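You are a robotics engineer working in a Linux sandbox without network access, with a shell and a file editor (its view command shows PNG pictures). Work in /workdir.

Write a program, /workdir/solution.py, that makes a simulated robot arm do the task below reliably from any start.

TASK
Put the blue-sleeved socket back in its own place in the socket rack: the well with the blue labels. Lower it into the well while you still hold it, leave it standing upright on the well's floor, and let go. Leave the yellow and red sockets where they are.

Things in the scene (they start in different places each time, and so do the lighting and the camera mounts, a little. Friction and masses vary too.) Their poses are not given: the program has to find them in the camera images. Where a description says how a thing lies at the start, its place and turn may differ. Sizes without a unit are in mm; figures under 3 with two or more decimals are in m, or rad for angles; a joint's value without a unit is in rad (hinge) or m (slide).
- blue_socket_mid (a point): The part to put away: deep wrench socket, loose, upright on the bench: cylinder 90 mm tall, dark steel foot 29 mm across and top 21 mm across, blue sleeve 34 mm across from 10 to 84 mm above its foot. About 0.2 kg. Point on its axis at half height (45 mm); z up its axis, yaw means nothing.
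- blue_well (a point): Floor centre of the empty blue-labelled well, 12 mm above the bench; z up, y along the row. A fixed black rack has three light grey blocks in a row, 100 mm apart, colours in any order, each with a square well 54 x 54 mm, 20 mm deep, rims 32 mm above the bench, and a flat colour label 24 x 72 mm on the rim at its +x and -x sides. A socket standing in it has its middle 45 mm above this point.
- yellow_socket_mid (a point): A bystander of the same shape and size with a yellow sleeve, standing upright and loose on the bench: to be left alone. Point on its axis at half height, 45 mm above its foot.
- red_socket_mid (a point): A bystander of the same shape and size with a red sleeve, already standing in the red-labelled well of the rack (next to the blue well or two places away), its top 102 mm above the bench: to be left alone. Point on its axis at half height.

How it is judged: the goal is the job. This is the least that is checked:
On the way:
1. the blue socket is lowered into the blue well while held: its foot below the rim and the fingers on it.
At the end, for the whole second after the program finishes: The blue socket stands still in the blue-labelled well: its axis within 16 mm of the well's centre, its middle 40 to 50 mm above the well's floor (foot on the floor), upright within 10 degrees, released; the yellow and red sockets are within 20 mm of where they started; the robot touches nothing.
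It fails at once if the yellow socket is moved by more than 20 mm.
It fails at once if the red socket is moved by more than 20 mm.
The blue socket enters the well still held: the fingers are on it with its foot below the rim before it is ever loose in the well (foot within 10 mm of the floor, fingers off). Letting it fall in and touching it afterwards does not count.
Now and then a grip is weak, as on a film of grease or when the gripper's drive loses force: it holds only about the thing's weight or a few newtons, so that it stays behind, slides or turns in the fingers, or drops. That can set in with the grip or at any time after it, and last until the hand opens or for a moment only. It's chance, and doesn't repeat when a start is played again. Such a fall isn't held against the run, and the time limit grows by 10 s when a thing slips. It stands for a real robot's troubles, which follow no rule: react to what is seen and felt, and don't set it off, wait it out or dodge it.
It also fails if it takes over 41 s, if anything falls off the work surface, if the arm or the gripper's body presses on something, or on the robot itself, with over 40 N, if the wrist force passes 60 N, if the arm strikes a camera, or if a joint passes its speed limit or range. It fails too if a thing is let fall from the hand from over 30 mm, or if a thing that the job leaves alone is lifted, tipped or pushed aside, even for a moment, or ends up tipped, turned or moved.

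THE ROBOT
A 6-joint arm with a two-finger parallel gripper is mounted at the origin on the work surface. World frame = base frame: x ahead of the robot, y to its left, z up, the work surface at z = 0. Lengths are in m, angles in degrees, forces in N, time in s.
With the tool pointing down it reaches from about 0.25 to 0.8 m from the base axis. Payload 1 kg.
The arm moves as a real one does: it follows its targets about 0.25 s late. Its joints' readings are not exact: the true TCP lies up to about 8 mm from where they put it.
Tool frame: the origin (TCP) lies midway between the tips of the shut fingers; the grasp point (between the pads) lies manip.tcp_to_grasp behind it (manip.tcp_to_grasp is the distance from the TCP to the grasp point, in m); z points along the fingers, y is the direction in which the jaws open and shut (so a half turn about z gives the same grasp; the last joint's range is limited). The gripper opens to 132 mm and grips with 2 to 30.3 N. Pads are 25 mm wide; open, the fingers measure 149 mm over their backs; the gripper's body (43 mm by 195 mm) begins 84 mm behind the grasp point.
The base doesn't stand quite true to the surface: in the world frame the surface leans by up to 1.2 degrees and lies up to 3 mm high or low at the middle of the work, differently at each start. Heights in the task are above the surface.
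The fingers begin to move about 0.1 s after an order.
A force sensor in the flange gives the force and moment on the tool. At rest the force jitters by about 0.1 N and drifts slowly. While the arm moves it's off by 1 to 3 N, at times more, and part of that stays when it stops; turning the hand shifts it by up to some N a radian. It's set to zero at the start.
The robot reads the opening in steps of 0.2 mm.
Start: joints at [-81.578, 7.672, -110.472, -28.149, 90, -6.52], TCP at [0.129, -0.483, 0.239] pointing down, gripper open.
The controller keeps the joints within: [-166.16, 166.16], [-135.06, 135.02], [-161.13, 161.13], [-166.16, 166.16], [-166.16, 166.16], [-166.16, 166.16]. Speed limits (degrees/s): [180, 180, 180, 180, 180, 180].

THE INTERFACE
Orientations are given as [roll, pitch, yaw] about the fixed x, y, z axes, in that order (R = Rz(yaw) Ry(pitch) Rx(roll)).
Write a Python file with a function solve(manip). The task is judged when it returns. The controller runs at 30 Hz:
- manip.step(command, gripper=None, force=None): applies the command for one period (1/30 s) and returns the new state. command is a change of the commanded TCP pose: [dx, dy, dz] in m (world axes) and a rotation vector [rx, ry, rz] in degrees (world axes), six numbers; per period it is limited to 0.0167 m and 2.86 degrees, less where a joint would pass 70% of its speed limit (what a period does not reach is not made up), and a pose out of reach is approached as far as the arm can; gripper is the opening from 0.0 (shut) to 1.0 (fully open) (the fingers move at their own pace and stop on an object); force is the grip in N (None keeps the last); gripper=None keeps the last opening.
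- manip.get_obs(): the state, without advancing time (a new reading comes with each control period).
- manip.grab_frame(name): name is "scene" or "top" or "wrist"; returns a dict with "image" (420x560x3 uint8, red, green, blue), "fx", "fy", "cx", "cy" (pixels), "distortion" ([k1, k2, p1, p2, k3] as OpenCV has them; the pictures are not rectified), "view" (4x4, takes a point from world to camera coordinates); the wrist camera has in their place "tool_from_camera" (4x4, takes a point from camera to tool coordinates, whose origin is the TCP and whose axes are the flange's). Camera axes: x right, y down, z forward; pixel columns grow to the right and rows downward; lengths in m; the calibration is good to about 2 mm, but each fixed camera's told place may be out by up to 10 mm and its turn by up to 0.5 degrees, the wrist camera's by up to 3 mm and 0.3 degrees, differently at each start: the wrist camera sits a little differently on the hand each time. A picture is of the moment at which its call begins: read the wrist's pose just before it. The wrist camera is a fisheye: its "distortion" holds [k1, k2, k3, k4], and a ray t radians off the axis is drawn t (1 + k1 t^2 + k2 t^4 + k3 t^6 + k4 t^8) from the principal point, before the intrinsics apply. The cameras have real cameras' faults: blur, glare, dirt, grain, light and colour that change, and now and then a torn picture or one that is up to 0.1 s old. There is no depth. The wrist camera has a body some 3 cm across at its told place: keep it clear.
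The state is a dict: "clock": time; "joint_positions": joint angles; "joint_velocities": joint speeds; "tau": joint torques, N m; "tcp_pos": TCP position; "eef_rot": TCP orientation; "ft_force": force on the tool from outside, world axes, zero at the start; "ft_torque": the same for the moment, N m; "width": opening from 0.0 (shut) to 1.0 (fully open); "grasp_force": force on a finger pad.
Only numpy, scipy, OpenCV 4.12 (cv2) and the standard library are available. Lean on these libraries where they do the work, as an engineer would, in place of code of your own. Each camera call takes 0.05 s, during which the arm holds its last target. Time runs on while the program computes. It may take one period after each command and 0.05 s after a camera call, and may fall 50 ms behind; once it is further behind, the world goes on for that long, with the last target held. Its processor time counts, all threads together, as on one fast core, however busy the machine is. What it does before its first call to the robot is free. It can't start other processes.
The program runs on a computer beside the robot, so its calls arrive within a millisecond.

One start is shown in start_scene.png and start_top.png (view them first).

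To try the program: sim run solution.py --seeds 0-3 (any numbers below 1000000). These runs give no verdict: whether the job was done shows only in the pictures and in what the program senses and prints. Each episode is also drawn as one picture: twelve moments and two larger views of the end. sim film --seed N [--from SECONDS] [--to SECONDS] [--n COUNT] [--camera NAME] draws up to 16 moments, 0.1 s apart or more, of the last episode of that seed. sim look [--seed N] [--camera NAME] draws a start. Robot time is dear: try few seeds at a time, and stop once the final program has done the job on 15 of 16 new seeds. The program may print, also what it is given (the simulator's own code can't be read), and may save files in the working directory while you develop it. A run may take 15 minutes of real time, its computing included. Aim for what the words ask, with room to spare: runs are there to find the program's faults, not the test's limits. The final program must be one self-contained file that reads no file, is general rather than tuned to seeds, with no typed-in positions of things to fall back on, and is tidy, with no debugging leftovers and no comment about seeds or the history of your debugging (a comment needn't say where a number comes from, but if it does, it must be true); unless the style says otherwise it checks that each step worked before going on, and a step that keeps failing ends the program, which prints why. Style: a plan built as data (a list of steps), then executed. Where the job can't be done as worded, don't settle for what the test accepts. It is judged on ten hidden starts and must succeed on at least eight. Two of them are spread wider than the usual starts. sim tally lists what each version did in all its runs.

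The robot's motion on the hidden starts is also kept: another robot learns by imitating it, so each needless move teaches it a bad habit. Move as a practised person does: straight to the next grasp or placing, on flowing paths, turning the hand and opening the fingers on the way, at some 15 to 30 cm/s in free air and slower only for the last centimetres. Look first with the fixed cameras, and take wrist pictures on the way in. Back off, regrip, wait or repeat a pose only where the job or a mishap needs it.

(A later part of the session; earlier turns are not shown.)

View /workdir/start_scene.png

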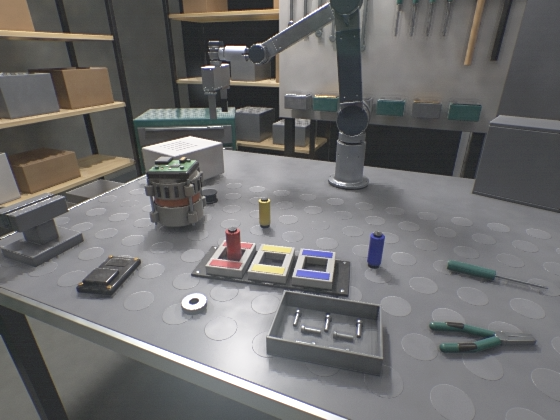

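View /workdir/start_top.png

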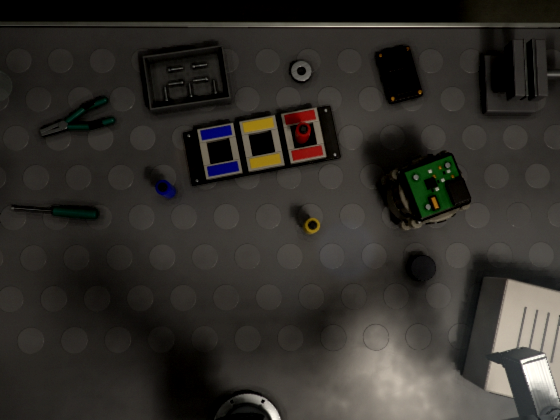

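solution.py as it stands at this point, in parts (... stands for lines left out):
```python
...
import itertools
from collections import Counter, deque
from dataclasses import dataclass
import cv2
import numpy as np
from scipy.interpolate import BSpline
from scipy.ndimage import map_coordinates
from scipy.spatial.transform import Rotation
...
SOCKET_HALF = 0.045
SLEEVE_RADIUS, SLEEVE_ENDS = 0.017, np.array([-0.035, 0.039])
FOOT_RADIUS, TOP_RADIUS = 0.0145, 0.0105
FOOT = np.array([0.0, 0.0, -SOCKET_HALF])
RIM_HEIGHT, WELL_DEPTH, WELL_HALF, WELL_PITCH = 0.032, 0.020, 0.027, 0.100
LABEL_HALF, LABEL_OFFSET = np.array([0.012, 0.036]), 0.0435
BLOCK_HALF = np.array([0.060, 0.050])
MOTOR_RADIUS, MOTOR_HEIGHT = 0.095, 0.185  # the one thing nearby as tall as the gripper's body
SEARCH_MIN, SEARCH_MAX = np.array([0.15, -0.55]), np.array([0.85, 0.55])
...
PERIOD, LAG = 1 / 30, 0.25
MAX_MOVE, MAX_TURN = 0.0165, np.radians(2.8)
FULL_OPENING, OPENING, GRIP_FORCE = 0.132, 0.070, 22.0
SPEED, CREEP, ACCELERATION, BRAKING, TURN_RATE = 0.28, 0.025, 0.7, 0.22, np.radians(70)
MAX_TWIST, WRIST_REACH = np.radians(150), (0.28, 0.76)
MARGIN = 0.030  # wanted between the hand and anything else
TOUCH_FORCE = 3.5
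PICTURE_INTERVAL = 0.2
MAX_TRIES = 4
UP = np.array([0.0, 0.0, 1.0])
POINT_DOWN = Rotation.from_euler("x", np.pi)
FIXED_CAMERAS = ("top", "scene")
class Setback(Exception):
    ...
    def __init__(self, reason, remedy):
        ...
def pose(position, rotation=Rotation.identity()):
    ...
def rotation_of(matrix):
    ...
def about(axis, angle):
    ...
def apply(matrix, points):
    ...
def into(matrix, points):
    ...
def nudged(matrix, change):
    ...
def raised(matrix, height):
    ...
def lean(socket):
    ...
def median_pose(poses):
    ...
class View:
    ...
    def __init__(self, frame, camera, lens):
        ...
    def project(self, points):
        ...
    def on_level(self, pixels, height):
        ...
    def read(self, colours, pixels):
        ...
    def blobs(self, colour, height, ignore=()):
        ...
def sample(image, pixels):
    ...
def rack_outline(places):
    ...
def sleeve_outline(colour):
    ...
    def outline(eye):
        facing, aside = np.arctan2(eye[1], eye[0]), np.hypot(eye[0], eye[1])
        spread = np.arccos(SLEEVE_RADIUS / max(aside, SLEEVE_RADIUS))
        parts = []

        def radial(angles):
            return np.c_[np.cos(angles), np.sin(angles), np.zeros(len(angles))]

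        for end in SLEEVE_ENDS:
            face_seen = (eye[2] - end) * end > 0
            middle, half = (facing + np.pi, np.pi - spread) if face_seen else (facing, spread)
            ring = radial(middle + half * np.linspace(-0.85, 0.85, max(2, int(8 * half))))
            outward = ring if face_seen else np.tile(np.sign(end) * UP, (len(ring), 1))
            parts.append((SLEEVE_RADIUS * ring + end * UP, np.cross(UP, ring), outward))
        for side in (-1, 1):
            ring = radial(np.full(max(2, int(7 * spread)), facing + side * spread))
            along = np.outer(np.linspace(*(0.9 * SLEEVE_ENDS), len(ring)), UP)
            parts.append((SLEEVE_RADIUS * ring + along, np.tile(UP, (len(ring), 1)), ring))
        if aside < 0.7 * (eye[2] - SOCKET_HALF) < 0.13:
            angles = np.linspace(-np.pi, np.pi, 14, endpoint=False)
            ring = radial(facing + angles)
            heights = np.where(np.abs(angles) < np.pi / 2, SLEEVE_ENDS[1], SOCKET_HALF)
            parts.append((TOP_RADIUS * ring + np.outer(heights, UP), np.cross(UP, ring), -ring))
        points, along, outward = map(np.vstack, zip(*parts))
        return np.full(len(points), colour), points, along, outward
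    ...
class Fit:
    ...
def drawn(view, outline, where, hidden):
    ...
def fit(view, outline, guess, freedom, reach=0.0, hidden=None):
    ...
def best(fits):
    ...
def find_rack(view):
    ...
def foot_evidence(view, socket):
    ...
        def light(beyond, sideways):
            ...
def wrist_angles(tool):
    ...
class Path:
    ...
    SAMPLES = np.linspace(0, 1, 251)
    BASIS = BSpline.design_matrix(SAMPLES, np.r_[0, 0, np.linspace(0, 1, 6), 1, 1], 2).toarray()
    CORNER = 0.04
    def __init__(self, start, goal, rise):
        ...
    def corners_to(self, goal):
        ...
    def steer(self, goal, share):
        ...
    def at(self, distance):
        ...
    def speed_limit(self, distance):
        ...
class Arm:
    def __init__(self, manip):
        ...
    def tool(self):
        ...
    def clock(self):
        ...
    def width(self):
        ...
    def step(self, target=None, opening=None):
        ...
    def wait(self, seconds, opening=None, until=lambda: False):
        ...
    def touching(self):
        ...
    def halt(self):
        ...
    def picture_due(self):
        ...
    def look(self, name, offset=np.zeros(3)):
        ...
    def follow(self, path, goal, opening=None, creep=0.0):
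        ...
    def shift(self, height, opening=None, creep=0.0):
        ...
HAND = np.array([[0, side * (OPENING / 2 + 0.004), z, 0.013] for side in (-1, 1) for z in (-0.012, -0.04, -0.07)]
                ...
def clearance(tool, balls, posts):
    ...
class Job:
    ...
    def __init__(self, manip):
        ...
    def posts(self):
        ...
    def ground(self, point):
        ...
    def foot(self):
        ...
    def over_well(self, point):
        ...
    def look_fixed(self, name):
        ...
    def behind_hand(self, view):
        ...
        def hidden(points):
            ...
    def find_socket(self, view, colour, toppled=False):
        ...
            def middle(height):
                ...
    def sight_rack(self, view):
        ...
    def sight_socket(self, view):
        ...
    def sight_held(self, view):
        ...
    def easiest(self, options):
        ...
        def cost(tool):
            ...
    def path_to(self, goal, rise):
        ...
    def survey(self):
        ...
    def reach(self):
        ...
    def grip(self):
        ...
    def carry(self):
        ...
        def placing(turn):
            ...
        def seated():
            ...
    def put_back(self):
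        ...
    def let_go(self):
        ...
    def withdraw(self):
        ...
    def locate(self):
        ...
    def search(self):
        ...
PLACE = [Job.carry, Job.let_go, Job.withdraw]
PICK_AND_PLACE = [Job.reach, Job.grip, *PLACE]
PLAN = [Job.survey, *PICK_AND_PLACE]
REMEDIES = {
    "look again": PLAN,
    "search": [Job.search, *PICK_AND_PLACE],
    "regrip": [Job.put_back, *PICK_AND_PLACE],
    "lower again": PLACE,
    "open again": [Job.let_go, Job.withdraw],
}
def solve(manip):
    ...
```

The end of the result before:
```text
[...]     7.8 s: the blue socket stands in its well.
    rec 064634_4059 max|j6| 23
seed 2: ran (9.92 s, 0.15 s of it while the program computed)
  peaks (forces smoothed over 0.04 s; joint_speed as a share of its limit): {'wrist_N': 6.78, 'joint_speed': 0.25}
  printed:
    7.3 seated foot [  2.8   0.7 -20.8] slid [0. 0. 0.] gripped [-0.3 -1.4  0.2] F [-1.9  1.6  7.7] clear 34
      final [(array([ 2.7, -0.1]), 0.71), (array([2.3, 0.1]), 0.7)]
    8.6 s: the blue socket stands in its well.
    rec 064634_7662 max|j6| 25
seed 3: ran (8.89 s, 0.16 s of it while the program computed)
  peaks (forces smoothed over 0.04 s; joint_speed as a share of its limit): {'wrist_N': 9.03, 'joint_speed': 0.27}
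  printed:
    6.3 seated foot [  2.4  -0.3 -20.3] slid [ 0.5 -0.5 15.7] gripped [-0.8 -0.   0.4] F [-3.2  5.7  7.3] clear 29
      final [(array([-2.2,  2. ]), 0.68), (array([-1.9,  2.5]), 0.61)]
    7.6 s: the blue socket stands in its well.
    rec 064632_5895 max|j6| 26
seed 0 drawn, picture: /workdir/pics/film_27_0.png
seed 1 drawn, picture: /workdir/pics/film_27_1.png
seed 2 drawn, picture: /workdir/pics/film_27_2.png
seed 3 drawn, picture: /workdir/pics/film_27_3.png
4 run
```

```bash
cd /workdir; cat r/064632_5895.log; grep held r/064634_4059.log;  grep -v sock r/064635_6530.log
```

View /workdir/pics/film_27_3.png

```text
1.14 rack [615.9 -13.7  42.3] ax[ 0.   0.  57.3] raw [615.9 -13.7  42.3] sup [0.43, 0.3, 0.7, 0.91, 0.71] w 70.0 g 0.0 tcp [ 203.8 -410.9  237.9]
1.14   sock [ 467.6 -128.5   55.1] ax[ 0.   0.  57.3] raw [ 473.6 -121.8   55.1] sup [0.62] w 70.0 g 0.0 tcp [ 203.8 -410.9  237.9]
1.36 rack [614.6 -14.   43.3] ax[ 0.   0.  57.3] raw [613.4 -14.3  44.3] sup [0.77] w 70.0 g 0.0 tcp [ 242.3 -371.9  236.8]
1.36   sock [ 466.4 -128.9   56.1] ax[ 0.   0.  57.3] raw [ 475.7 -123.4   56.1] sup [0.41] w 70.0 g 0.0 tcp [ 242.3 -371.9  236.8]
1.57 rack [615.9 -13.7  42.3] ax[ 0.   0.  57.3] raw [617.6 -10.5  39.7] sup [0.72] w 70.0 g 0.0 tcp [ 280.4 -328.6  235.5]
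1.57   sock [ 467.6 -128.5   55.1] ax[ 0.   0.  57.3] raw [ 475.5 -122.    55.1] sup [0.44] w 70.0 g 0.0 tcp [ 280.4 -328.6  235.5]
1.79 rack [616.3 -12.1  41. ] ax[ 0.   0.  57.3] raw [616.8  -9.4  38.7] sup [0.71] w 70.0 g 0.0 tcp [ 320.1 -285.5  231.2]
1.79   sock [ 468.1 -127.    53.9] ax[ 0.   0.  57.3] raw [ 475.3 -123.    53.8] sup [0.68] w 70.0 g 0.0 tcp [ 320.1 -285.5  231.2]
2.01 rack [616.8 -10.5  39.7] ax[ 0.   0.  57.3] raw [620.   -7.5  33.6] sup [0.74] w 70.0 g 0.0 tcp [ 361.  -242.7  222.7]
2.01   sock [ 474.2 -126.4   52.4] ax[ 0.   0.  57.3] raw [ 474.2 -126.4   52.4] sup [0.95] w 70.0 g 0.0 tcp [ 361.  -242.7  222.7]
2.23 rack [617.6  -9.4  38.7] ax[ 0.   0.  57.3] raw [620.   -6.7  31.4] sup [0.83] w 70.0 g 0.0 tcp [ 399.8 -198.4  205.5]
2.23   sock [ 474.7 -126.2   52.3] ax[ 0.   0.  57.3] raw [ 475.2 -125.9   52.2] sup [1.0] w 70.0 g 0.0 tcp [ 399.8 -198.4  205.5]
2.44 rack [620.   -7.5  33.6] ax[ 0.   0.  57.3] raw [621.5  -6.8  28.9] sup [0.86] w 70.0 g 0.0 tcp [ 441.4 -159.   184.8]
2.44   sock [ 475.2 -125.9   52.2] ax[ 0.   0.  57.3] raw [ 476.1 -125.6   52.1] sup [0.93] w 70.0 g 0.0 tcp [ 441.4 -159.   184.8]
2.66 rack [620.   -7.5  31.4] ax[ 0.   0.  57.3] raw [622.   -7.9  27.6] sup [0.89] w 70.0 g 0.0 tcp [ 468.  -133.8  152. ]
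2.66   sock [ 476.1 -125.9   52.1] ax[ 0.   0.  57.3] raw [ 477.4 -126.4   52. ] sup [0.88] w 70.0 g 0.0 tcp [ 468.  -133.8  152. ]
2.88 rack [621.5  -7.5  28.9] ax[ 0.   0.  57.3] raw [622.   -8.4  27.5] sup [0.85] w 70.0 g 0.0 tcp [ 475.7 -127.9  114.8]
2.88   sock [ 476.1 -125.9   52.1] ax[ 0.   0.  57.3] raw [ 476.9 -125.9   51.9] sup [0.66] w 70.0 g 0.0 tcp [ 475.7 -127.9  114.8]
3.09 rack [622.   -7.9  27.9] ax[ 0.   0.  57.3] raw [622.1  -8.8  27.9] sup [0.85] w 70.0 g 0.0 tcp [ 477.2 -126.7   84.3]
3.09   sock [ 476.1 -125.9   52.1] ax[ 0.   0.  57.3] raw [ 476.7 -125.6   51.8] sup [0.61] w 70.0 g 0.0 tcp [ 477.2 -126.7   84.3]
4.06 rack [622.   -8.4  27.9] ax[ 0.   0.  57.3] raw [622.3  -9.   28.4] sup [0.59, 0.91] w 33.7 g 22.0 tcp [ 476.7 -126.4   52.5]
4.06   held [-0.8 -0.   0.4] ax[  0.3   0.  -57.3] raw [ 476.  -125.7   39.9] sup [0.79] w 33.7 g 22.0 tcp [ 476.7 -126.4   52.5]
4.28 rack [622.1  -8.8  27.9] ax[ 0.   0.  57.3] raw [622.1  -8.9  28.9] sup [0.88] w 33.7 g 22.0 tcp [ 472.4 -124.6   65.7]
4.28   held [-0.9 -0.4 12.6] ax[  2.    0.  -57.3] raw [ 471.  -123.8   58.8] sup [0.54, 0.69, 0.7, 0.48, 0.6] w 33.7 g 22.0 tcp [ 472.4 -124.6   65.7]
4.49 rack [622.1  -8.8  28.4] ax[ 0.   0.  57.3] raw [622.1  -8.7  29. ] sup [0.86] w 33.7 g 22.0 tcp [ 479.1 -121.7  108.8]
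4.49   held [-0.9 -0.4 12.6] ax[  2.    0.  -57.3] raw [ 478.1 -120.5   94.9] sup [0.76] w 33.7 g 22.0 tcp [ 479.1 -121.7  108.8]
4.71 rack [622.1  -8.8  28.4] ax[ 0.   0.  57.3] raw [622.4  -8.8  27.6] sup [0.96] w 33.7 g 22.0 tcp [513.9 -96.9 145.3]
4.71   held [-0.9 -0.4 12.6] ax[  2.    0.  -57.3] raw [514.8 -96.5 137.9] sup [0.72, 0.7, 0.73, 0.54, 0.77] w 33.7 g 22.0 tcp [513.9 -96.9 145.3]
4.92 rack [622.3  -8.9  28.4] ax[ 0.   0.  57.3] raw [622.3  -9.5  26.4] sup [0.98] w 33.7 g 22.0 tcp [556.9 -62.8 156.8]
4.92   held [-0.9 -0.4 12.6] ax[  2.    0.  -57.3] raw [558.3 -62.9 151.1] sup [0.68, 0.73, 0.5, 0.57, 0.77] w 33.7 g 22.0 tcp [556.9 -62.8 156.8]
5.14 rack [622.3  -8.9  27.6] ax[ 0.   0.  57.3] raw [622.3 -10.4  26.7] sup [1.0] w 33.7 g 22.0 tcp [594.5 -32.4 150.3]
5.14   held [-0.9 -0.4 12.6] ax[  2.    0.  -57.3] raw [596.7 -33.2 147.1] sup [0.55, 0.57, 0.54, 0.64, 0.68] w 33.7 g 22.0 tcp [594.5 -32.4 150.3]
5.36 rack [622.3  -9.5  26.7] ax[ 0.   0.  57.3] raw [622.3 -11.   26.7] sup [1.0] w 33.7 g 22.0 tcp [614.  -15.5 124.9]
5.36   held [-0.9 -0.4 12.6] ax[  2.    0.  -57.3] raw [614.9 -15.7 119. ] sup [0.59, 0.59, 0.5, 0.71, 0.65] w 33.7 g 22.0 tcp [614.  -15.5 124.9]
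5.58 rack [622.3 -10.4  26.7] ax[ 0.   0.  57.3] raw [622.5 -11.4  26.8] sup [0.98] w 33.7 g 22.0 tcp [619.3 -11.7  97.7]
5.58   held [-0.2 -0.5 16.1] ax[ -4.2   0.  -57.1] raw [620.4 -11.9  92.2] sup [0.64, 0.64, 0.59, 0.74, 0.63] w 33.7 g 22.0 tcp [619.3 -11.7  97.7]4.08   held [ 0.3 -3.9  0.5] ax[  0.2   0.  -57.3] raw [ 506.3 -126.6   43.3] sup [0.81] w 33.7 g 22.0 tcp [ 505.7 -130.4   44.6]
4.30   held [ 0.3 -3.9  0.5] ax[  0.2   0.  -57.3] raw [ 502.1 -125.6   55.9] sup [0.78] w 33.7 g 22.0 tcp [ 501.4 -129.4   57.7]
4.52   held [ 0.3 -3.9  0.5] ax[  0.2   0.  -57.3] raw [ 502.7 -123.1   98.6] sup [0.8] w 33.7 g 22.0 tcp [ 502.3 -127.   100. ]
4.73   held [ 0.3 -3.9  0.5] ax[  0.2   0.  -57.3] raw [511.  -86.1 130.8] sup [0.78] w 33.7 g 22.0 tcp [510.7 -89.9 132.8]
4.95   held [ 0.3 -3.9  0.5] ax[  0.2   0.  -57.3] raw [521.9 -30.8 139.7] sup [0.8] w 33.7 g 22.0 tcp [520.9 -34.7 142.9]
5.17   held [ 0.3 -3.9  0.5] ax[  0.2   0.  -57.3] raw [533.4  25.5 147.6] sup [0.7, 0.7, 0.8, 0.51, 0.78] w 33.7 g 22.0 tcp [532.7  21.7 146.6]
5.38   held [ 0.3 -3.9  0.5] ax[  0.2   0.  -57.3] raw [541.7  73.6 135.7] sup [0.75] w 33.7 g 22.0 tcp [540.9  69.8 136.4]
5.60   held [ 0.3 -3.9  0.5] ax[  0.2   0.  -57.3] raw [547.3 101.1 110.3] sup [0.78] w 33.7 g 22.0 tcp [546.2  97.5 112.2]
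5.82   held [ 0.3 -3.9  0.5] ax[  0.2   0.  -57.3] raw [551.2 108.7  86.7] sup [0.7, 0.7, 0.75, 0.57, 0.74] w 33.7 g 22.0 tcp [550.1 104.9  87.6]
1.57 rack [ 588.2 -189.2   24.1] ax[ 0.  -0.  57.3] raw [ 588.2 -189.2   24.1] sup [0.91, 1.0, 0.27, 1.0, 0.76] w 70.0 g 0.0 tcp [ 279.3 -317.2  240.9]
1.78 rack [ 588.1 -189.6   22.6] ax[ 0.  -0.  57.3] raw [ 588.  -190.1   21.2] sup [0.74] w 70.0 g 0.0 tcp [ 314.7 -273.6  237.1]
2.00 rack [ 588.  -190.1   21.2] ax[ 0.  -0.  57.3] raw [ 587.7 -191.2   17.3] sup [0.69] w 70.0 g 0.0 tcp [ 352.  -223.5  231.3]
2.22 rack [ 587.8 -190.7   19.2] ax[ 0.  -0.  57.3] raw [ 586.  -194.    16.1] sup [0.65] w 70.0 g 0.0 tcp [ 386.8 -173.   220.4]
2.43 rack [ 587.7 -191.2   17.3] ax[ 0.  -0.  57.3] raw [ 584.7 -197.9   15.1] sup [0.6] w 70.0 g 0.0 tcp [ 417.  -122.3  205.3]
2.65 rack [ 586.  -194.    16.1] ax[ 0.  -0.  57.3] raw [ 583.  -202.3   14.9] sup [0.66] w 70.0 g 0.0 tcp [447.7 -74.  190.2]
2.87 rack [ 584.7 -197.9   16.1] ax[ 0.  -0.  57.3] raw [ 581.8 -204.8   17.5] sup [0.74] w 70.0 g 0.0 tcp [476.7 -27.9 169.8]
3.08 rack [ 583.  -202.3   16.1] ax[ 0.  -0.  57.3] raw [ 581.  -205.7   20.5] sup [0.78] w 70.0 g 0.0 tcp [496.2   3.  138.3]
3.30 rack [ 581.8 -204.7   17.5] ax[ 0.  -0.  57.3] raw [ 580.4 -204.7   23.9] sup [0.83] w 70.0 g 0.0 tcp [502.4   8.2 101.8]
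3.52 rack [ 581.  -204.8   20.5] ax[ 0.  -0.  57.3] raw [ 580.4 -204.9   25.2] sup [0.86] w 70.0 g 0.0 tcp [501.8   8.3  70.2]
4.48 rack [ 580.4 -204.8   23.9] ax[ 0.  -0.  57.3] raw [ 580.3 -204.5   27.3] sup [0.89, 0.81] w 33.7 g 22.0 tcp [498.9   2.1  36.1]
4.48   held [-1.6 -0.6 -0.2] ax[  0.2  -0.  -57.3] raw [497.5   2.6  36.4] sup [0.88] w 33.7 g 22.0 tcp [498.9   2.1  36.1]
4.70 rack [ 580.4 -204.7   25.2] ax[ 0.  -0.  57.3] raw [ 580.3 -204.2   27. ] sup [0.89] w 33.7 g 21.9 tcp [495.    2.5  50.1]
4.70   held [-1.6 -0.6 -0.2] ax[  0.2  -0.  -57.3] raw [493.6   3.1  50.5] sup [0.88] w 33.7 g 21.9 tcp [495.    2.5  50.1]
4.92 rack [ 580.3 -204.5   25.6] ax[ 0.  -0.  57.3] raw [ 580.3 -203.7   25.6] sup [0.87] w 33.7 g 21.9 tcp [495.    1.8  95.9]
4.92   held [-1.6 -0.6 -0.2] ax[  0.2  -0.  -57.3] raw [493.4   2.5  96.6] sup [0.84] w 33.7 g 21.9 tcp [495.    1.8  95.9]
5.13 rack [ 580.3 -204.5   25.6] ax[ 0.  -0.  57.3] raw [ 580.6 -204.7   21.8] sup [0.65] w 33.7 g 21.9 tcp [505.1 -17.2 146. ]
5.13   held [-1.6 -0.6 -0.2] ax[  0.2  -0.  -57.3] raw [503.8 -16.4 147.1] sup [0.8] w 33.7 g 21.9 tcp [505.1 -17.2 146. ]
5.35 rack [ 580.3 -204.5   25.6] ax[ 0.  -0.  57.3] raw [ 580.5 -204.9   17.3] sup [0.45] w 33.7 g 21.9 tcp [523.8 -63.4 169.3]
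5.35   held [-1.6 -0.6 -0.2] ax[  0.2  -0.  -57.3] raw [522.5 -62.4 170.5] sup [0.77] w 33.7 g 21.9 tcp [523.8 -63.4 169.3]
5.57 rack [ 580.3 -204.5   25.6] ax[ 0.  -0.  57.3] raw [ 580.1 -201.4   17.9] sup [0.4] w 33.7 g 21.9 tcp [ 545.2 -117.3  173.2]
5.57   held [-1.6 -0.6 -0.2] ax[  0.2  -0.  -57.3] raw [ 544.1 -115.9  174.3] sup [0.8] w 33.7 g 21.9 tcp [ 545.2 -117.3  173.2]
5.78 rack [ 580.3 -204.5   25.6] ax[ 0.  -0.  57.3] raw [ 580.1 -198.9   20.1] sup [0.37] w 33.7 g 21.9 tcp [ 565.4 -168.3  165. ]
5.78   held [-1.6 -0.6 -0.2] ax[  0.2  -0.  -57.3] raw [ 566.5 -168.6  175.5] sup [0.66, 0.66, 0.68, 0.67, 0.67] w 33.7 g 21.9 tcp [ 565.4 -168.3  165. ]
6.00 rack [ 580.3 -204.2   25.6] ax[ 0.  -0.  57.3] raw [ 579.9 -198.4   22.9] sup [0.65] w 33.7 g 21.9 tcp [ 575.7 -197.2  135.3]
6.00   held [-1.6 -0.6 -0.2] ax[  0.2  -0.  -57.3] raw [ 577.5 -198.3  147.9] sup [0.59, 0.61, 0.57, 0.57, 0.58] w 33.7 g 21.9 tcp [ 575.7 -197.2  135.3]
6.22 rack [ 580.3 -203.7   22.9] ax[ 0.  -0.  57.3] raw [ 580.5 -199.    22.7] sup [0.67] w 33.7 g 21.9 tcp [ 580.2 -204.7  104. ]
6.22   held [-1.6 -0.6 -0.2] ax[  0.2  -0.  -57.3] raw [ 581.6 -205.3  116.5] sup [0.7, 0.7, 0.68, 0.69, 0.65] w 33.7 g 21.9 tcp [ 580.2 -204.7  104. ]
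6.43 rack [ 580.4 -199.4   22.9] ax[ 0.  -0.  57.3] raw [ 580.4 -199.4   23.3] sup [0.74] w 33.7 g 21.9 tcp [ 580.8 -205.7   77.6]
6.43   held [-1.6 -0.6 -0.2] ax[  0.2  -0.  -57.3] raw [ 582.4 -206.9   93. ] sup [0.68, 0.68, 0.59, 0.69, 0.62] w 33.7 g 21.9 tcp [ 580.8 -205.7   77.6]
8.65 locate [ 584.8 -205.3   48.8] ax[ 0.   0.  57.3] raw [ 600.  -190.3   58.2] sup [0.43, 0.64, 0.73, 0.66, 0.86] w 70.0 g 0.0 tcp [ 580.8 -201.2  131.8]
```

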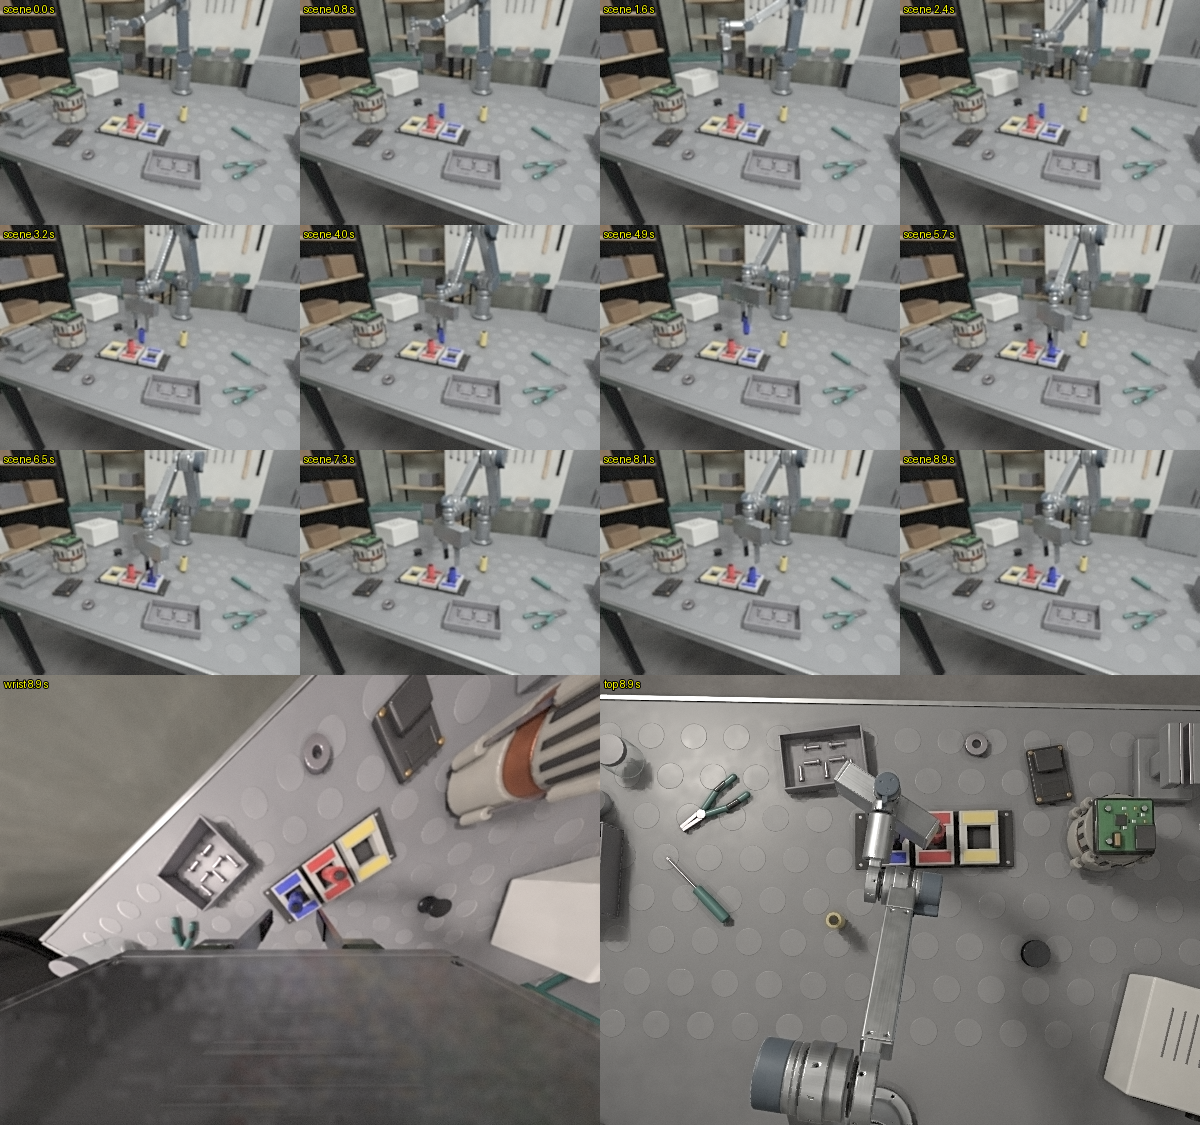

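```bash
cd /workdir; cat > t5.py <<'E'
from solution import *
import pickle,sys,glob
np.set_printoptions(precision=1,suppress=True,linewidth=200)
def T(o): return pose(o["tcp_pos"], Rotation.from_euler("xyz", o["eef_rot"], degrees=True))
ims=[]
for fn in sorted(glob.glob('r/0646*.pkl')):
    S,F=pickle.load(open(fn,'rb'))
    held=pose([0,0,.008 if '5895' in fn else 0],Rotation.from_euler('x',np.pi))
    W=[(o,f) for n,o,f in F if n=='wrist' and o['grasp_force']>5]
    for j,(o,f) in enumerate(W):
        v=View(f,T(o)@f['tool_from_camera'],cv2.fisheye); r=fit(v,sleeve_outline('blue'),T(o)@held,[.004,.003,.01,0,.05,0],0.006)
        h=np.linalg.inv(T(o))@r.pose
        print(fn[-8:-4],f"{o['clock']:.2f}",h[:3,3]*1000,np.degrees(h[:2,2]),round(r.support,2))
        if j in (0,4,7):
            ps=drawn(v,sleeve_outline('blue'),r.pose,None)[2]
            for src in (f['image'][...,::-1],cv2.cvtColor(np.clip(v.colour['blue']*400+30,0,255).astype(np.uint8),cv2.COLOR_GRAY2BGR)):
                im=cv2.resize(src[200:260,250:300],None,fx=6,fy=6,interpolation=cv2.INTER_CUBIC)
                for p in ps: cv2.circle(im,(int((p[0]-249.5)*6),int((p[1]-199.5)*6)),2,(0,255,0),-1)
                ims.append(im)
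cv2.imwrite('pics/c.png',np.vstack([np.hstack(ims[i*6:i*6+6]) for i in range(4)]))
E
OMP_NUM_THREADS=1 python3 t5.py
```

View /workdir/pics/c.png

```text
5895 3.84 [-4.  -2.1 20.3] [ 0. -0.] 0.77
5895 4.06 [-4.1 -2.1 20.3] [ 0. -0.] 0.77
5895 4.28 [-4.1 -2.1 20.6] [ 0. -0.] 0.77
5895 4.49 [-4.3 -2.4 20.4] [ 0.2 -0. ] 0.77
5895 4.71 [-5.  -2.5 21.8] [-0.3 -0. ] 0.82
5895 4.92 [-2.4 -2.4 18. ] [-0.9 -0. ] 0.77
5895 5.14 [ 1.   0.6 12.9] [-2.4 -0. ] 0.62
5895 5.36 [-2.1 -0.9 17.2] [-0.9 -0. ] 0.57
5895 5.58 [-2.  -2.1 18. ] [-2. -0.] 0.59
4059 3.87 [-3.2 -3.9  6.9] [ 1. -0.] 0.84
4059 4.08 [-3.3 -4.   7.2] [ 0.9 -0. ] 0.86
4059 4.30 [-3.5 -3.9  7.9] [ 0.9 -0. ] 0.84
4059 4.52 [-4.  -4.   8.2] [ 1.5 -0. ] 0.88
4059 4.73 [-3.9 -3.9  8. ] [ 1.4 -0. ] 0.89
4059 4.95 [-2.1 -4.4  6.7] [-0.1 -0. ] 0.75
4059 5.17 [-3.8 -4.4  5.2] [ 3.1 -0. ] 0.77
4059 5.38 [-2.8 -4.1  5.2] [ 1.6 -0. ] 0.71
4059 5.60 [-1.2 -3.   4.3] [ 1. -0.] 0.73
4059 5.82 [-2.9 -4.3  7.3] [ 0.8 -0. ] 0.71
7662 4.77 [-2.5 -1.5  5.2] [-1.1 -0. ] 0.82
7662 4.98 [-2.5 -1.5  5.1] [-1.2 -0. ] 0.84
7662 5.20 [-2.4 -1.5  5.3] [-1.4 -0. ] 0.82
7662 5.42 [-2.4 -1.5  5.7] [-1.1 -0. ] 0.82
7662 5.63 [-2.1 -1.6  5.4] [-1.1 -0. ] 0.82
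7662 5.85 [-2.1 -1.7  5.3] [-1.1 -0. ] 0.8
7662 6.07 [ 3.3 -0.9  1.1] [-5.4 -0. ] 0.64
7662 6.28 [-1.6 -1.7  5.7] [-2.8 -0. ] 0.77
7662 6.50 [-1.7 -1.6  5.7] [-2.4 -0. ] 0.84
6530 4.27 [-0.2 -0.4 -2.4] [-0.3 -0. ] 0.89
6530 4.48 [-0.3 -0.4 -2.2] [-0.5 -0. ] 0.88
6530 4.70 [-0.5 -0.4 -2.1] [-0.3 -0. ] 0.88
6530 4.92 [-1.2 -0.7 -1.4] [ 0.2 -0. ] 0.84
6530 5.13 [-0.2 -0.6 -3.1] [ 0.5 -0. ] 0.82
6530 5.35 [-0.7 -0.2 -2.7] [ 1.1 -0. ] 0.75
6530 5.57 [-1.8 -0.9 -0.7] [-0.2 -0. ] 0.82
6530 5.78 [-1.2 -0.5 -2.2] [ 0. -0.] 0.68
6530 6.00 [-0.5 -0.4 -2.2] [-1.1 -0. ] 0.57
6530 6.22 [-0.9 -0.7 -1.6] [-1.2 -0. ] 0.7
6530 6.43 [ 0.5 -0.1 -3.1] [-1.9 -0. ] 0.68
```

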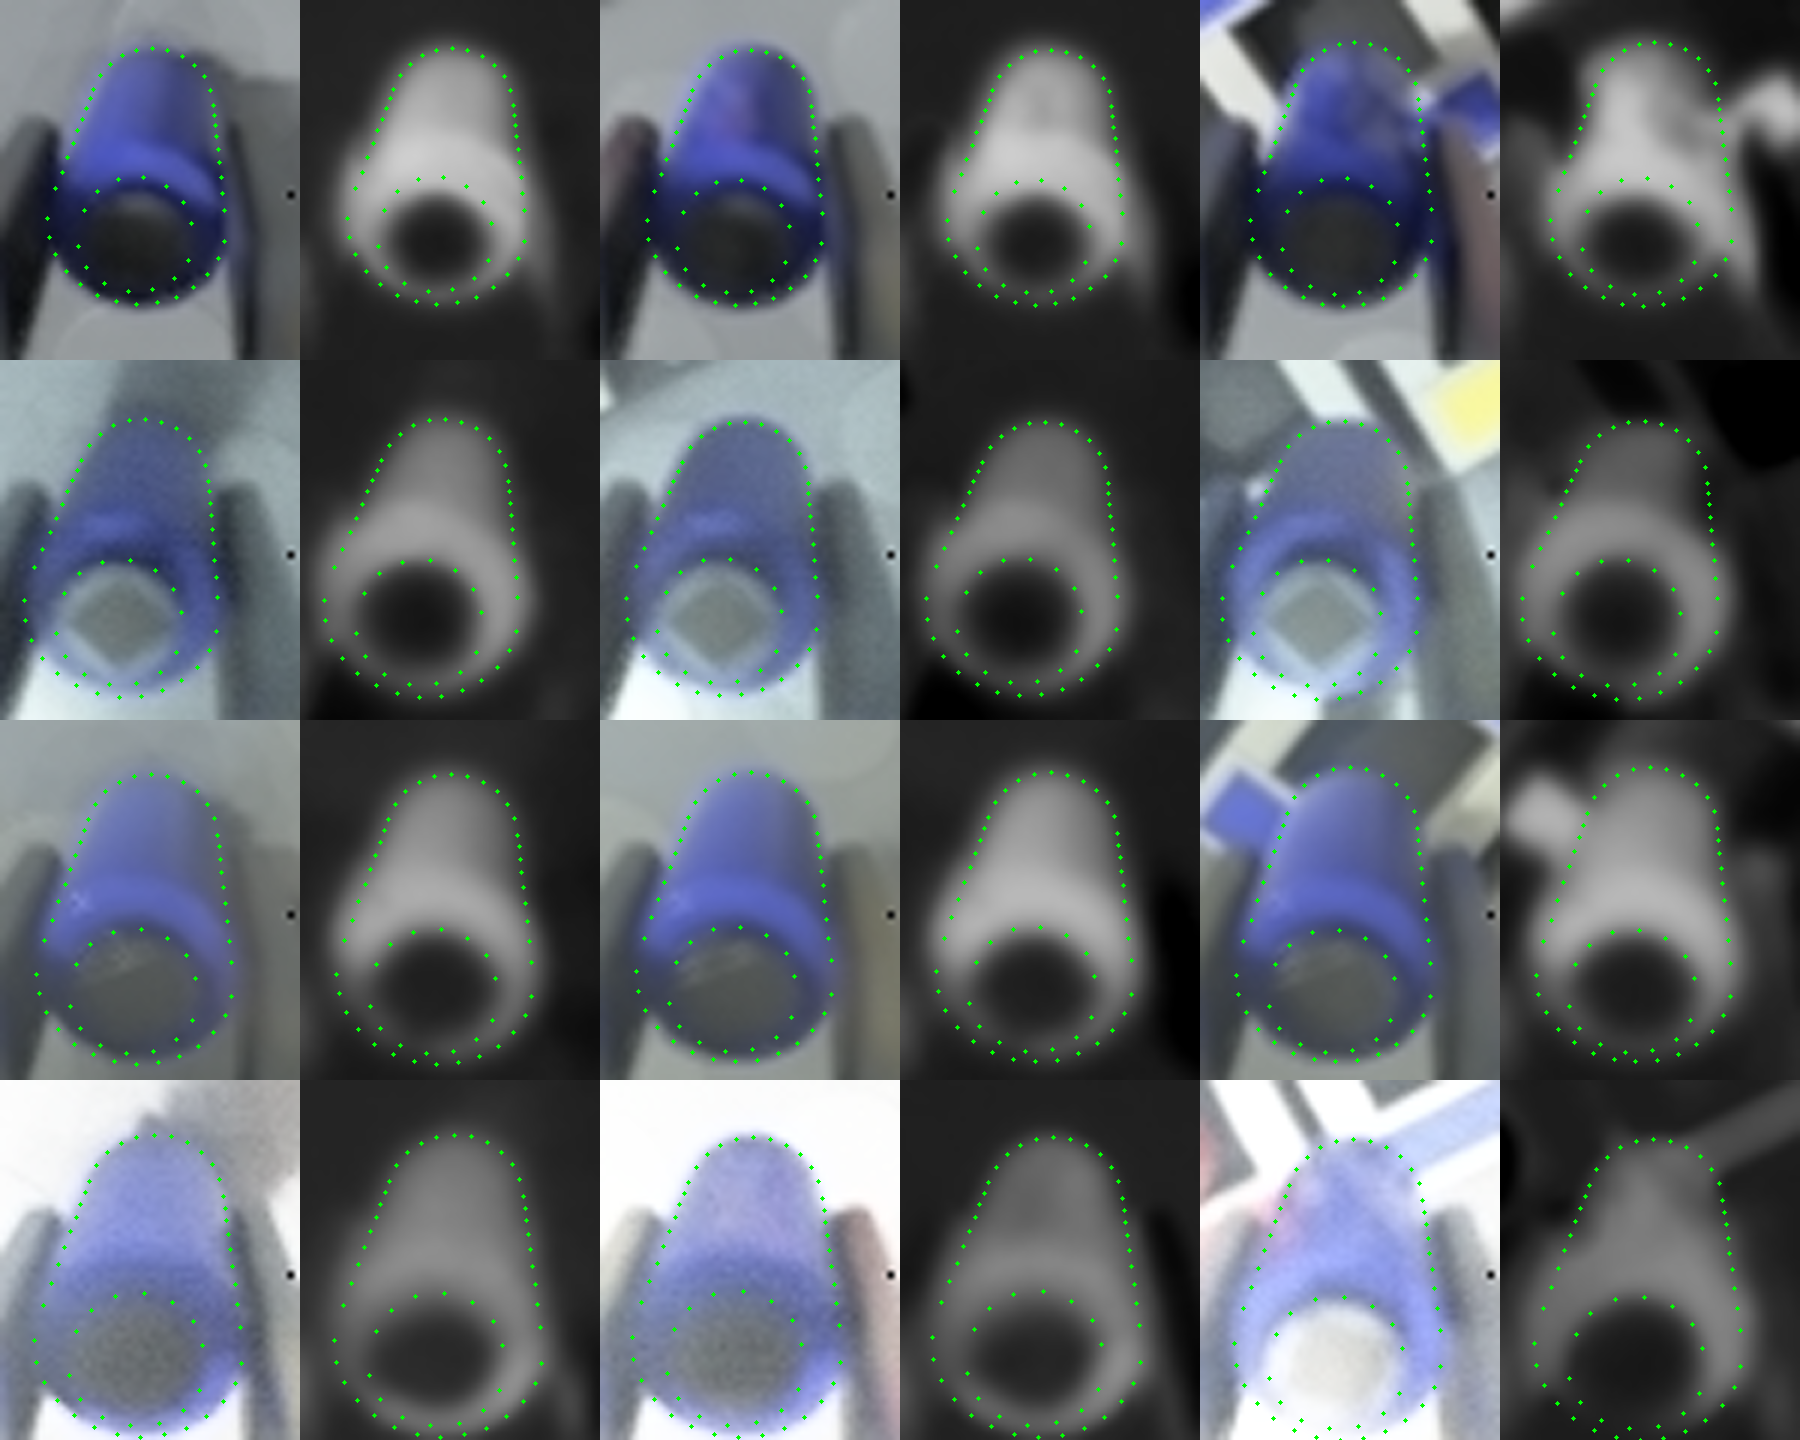

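```bash
cd /workdir; python3 - <<'E'
s=open('solution.py').read()
s=s.replace('''            angles = np.linspace(-np.pi, np.pi, 14, endpoint=False)
            ring = radial(facing + angles)
            heights = np.where(np.abs(angles) < np.pi / 2, SLEEVE_ENDS[1], SOCKET_HALF)
            parts.append((TOP_RADIUS * ring + np.outer(heights, UP), np.cross(UP, ring), -ring))
''','''            ring = radial(np.linspace(-np.pi, np.pi, 14, endpoint=False))
            parts.append((TOP_SEEN_RADIUS * ring + TOP_Z * UP, np.cross(UP, ring), -ring))
''').replace('''FOOT = np''','''TOP_SEEN_RADIUS = 0.0085  # the steel top looks this small, as the sleeve's colour spills on to it
TOP_Z=0.045
FOOT = np''',1)
open('solution.py','w').write(s)
E
cat > t6.py <<'E'
import solution
from solution import *
import pickle,sys,glob
np.set_printoptions(precision=1,suppress=True,linewidth=200)
def T(o): return pose(o["tcp_pos"], Rotation.from_euler("xyz", o["eef_rot"], degrees=True))
V=[]
for fn in sorted(glob.glob('r/0646*.pkl')):
    S,F=pickle.load(open(fn,'rb'))
    V.append([(T(o),View(f,T(o)@f['tool_from_camera'],cv2.fisheye)) for n,o,f in F if n=='wrist' and o['grasp_force']>5])
for r in (.008,.0085,.009,.0095):
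  for z in (.042,.045):
    solution.TOP_SEEN_RADIUS=r; solution.TOP_Z=z; out=[]
    for W,z0 in zip(V,(.0158,.0029,-.0006,-.0033)):
        R=[]
        for t,v in W:
            f=fit(v,sleeve_outline('blue'),t@pose([0,0,z0],POINT_DOWN),[.004,.003,.01,0,.05,0],0.006); h=np.linalg.inv(t)@f.pose
            R.append([h[0,3]*1e3,(h[2,3]-z0)*1e3,np.degrees(h[0,2]),f.support*100])
        out.append(f'{np.median(R,0)}±{np.std(R,0)[1:3]}')
    print(r,z,*out)
E
OMP_NUM_THREADS=1 python3 t6.py
```

```text
0.008 0.042 [-2.8  1.3  0.8 96.4]±[2.3 0.8] [ 1.  -4.6  4.6 93.5]±[1.3 0.7] [ 1.3 -1.4  2.3 92.6]±[1.  1.4] [ 2.8 -6.5  3.1 90.7]±[1.2 0.6]
0.008 0.045 [-1.8 -0.7  1.8 96.4]±[2.4 0.7] [ 1.3 -5.2  5.2 93.5]±[1.4 0.6] [ 2.1 -2.4  3.1 96.4]±[1.1 1.3] [ 3.7 -8.   4.1 94.4]±[1.3 0.6]
0.0085 0.042 [-3.4  2.5  0.2 96.4]±[2.2 0.8] [ 0.7 -4.   4.3 94.5]±[1.1 0.7] [ 0.9 -0.6  1.7 96.3]±[1.  1.5] [ 2.2 -5.5  2.5 90.9]±[1.2 0.6]
0.0085 0.045 [-2.4  0.7  1.4 96.4]±[2.1 0.7] [ 1.3 -5.   5.3 93.5]±[1.1 0.6] [ 1.6 -1.3  2.9 96.3]±[1.  1.3] [ 3.3 -7.2  3.8 96.3]±[1.1 0.6]
0.009 0.042 [-4.   4.  -0.3 96.4]±[2.  0.7] [ 0.2 -2.7  3.8 94.5]±[0.9 0.7] [ 0.3  0.8  1.1 92.9]±[1.  1.5] [ 1.7 -4.2  2.1 90.9]±[1.3 0.6]
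0.009 0.045 [-3.   2.4  0.9 96.4]±[2.  0.7] [ 0.8 -3.8  4.9 94.4]±[1.  0.6] [ 1.  -0.1  2.3 96.3]±[0.8 1.4] [ 2.6 -5.6  3.3 94.4]±[1.2 0.6]
0.0095 0.042 [-4.5  5.5 -0.7 96.4]±[2.4 0.6] [-0.7 -0.9  3.3 95.4]±[0.9 0.7] [-0.3  2.3  0.6 92.9]±[0.9 1.5] [ 1.3 -2.8  1.6 90.7]±[1.4 0.6]
0.0095 0.045 [-3.6  3.7  0.4 96.4]±[2.1 0.8] [ 0.1 -2.4  4.3 93.6]±[1.  0.6] [ 0.4  0.9  1.7 94.6]±[0.8 1.4] [ 2.  -4.3  2.6 90.9]±[1.3 0.6]
```

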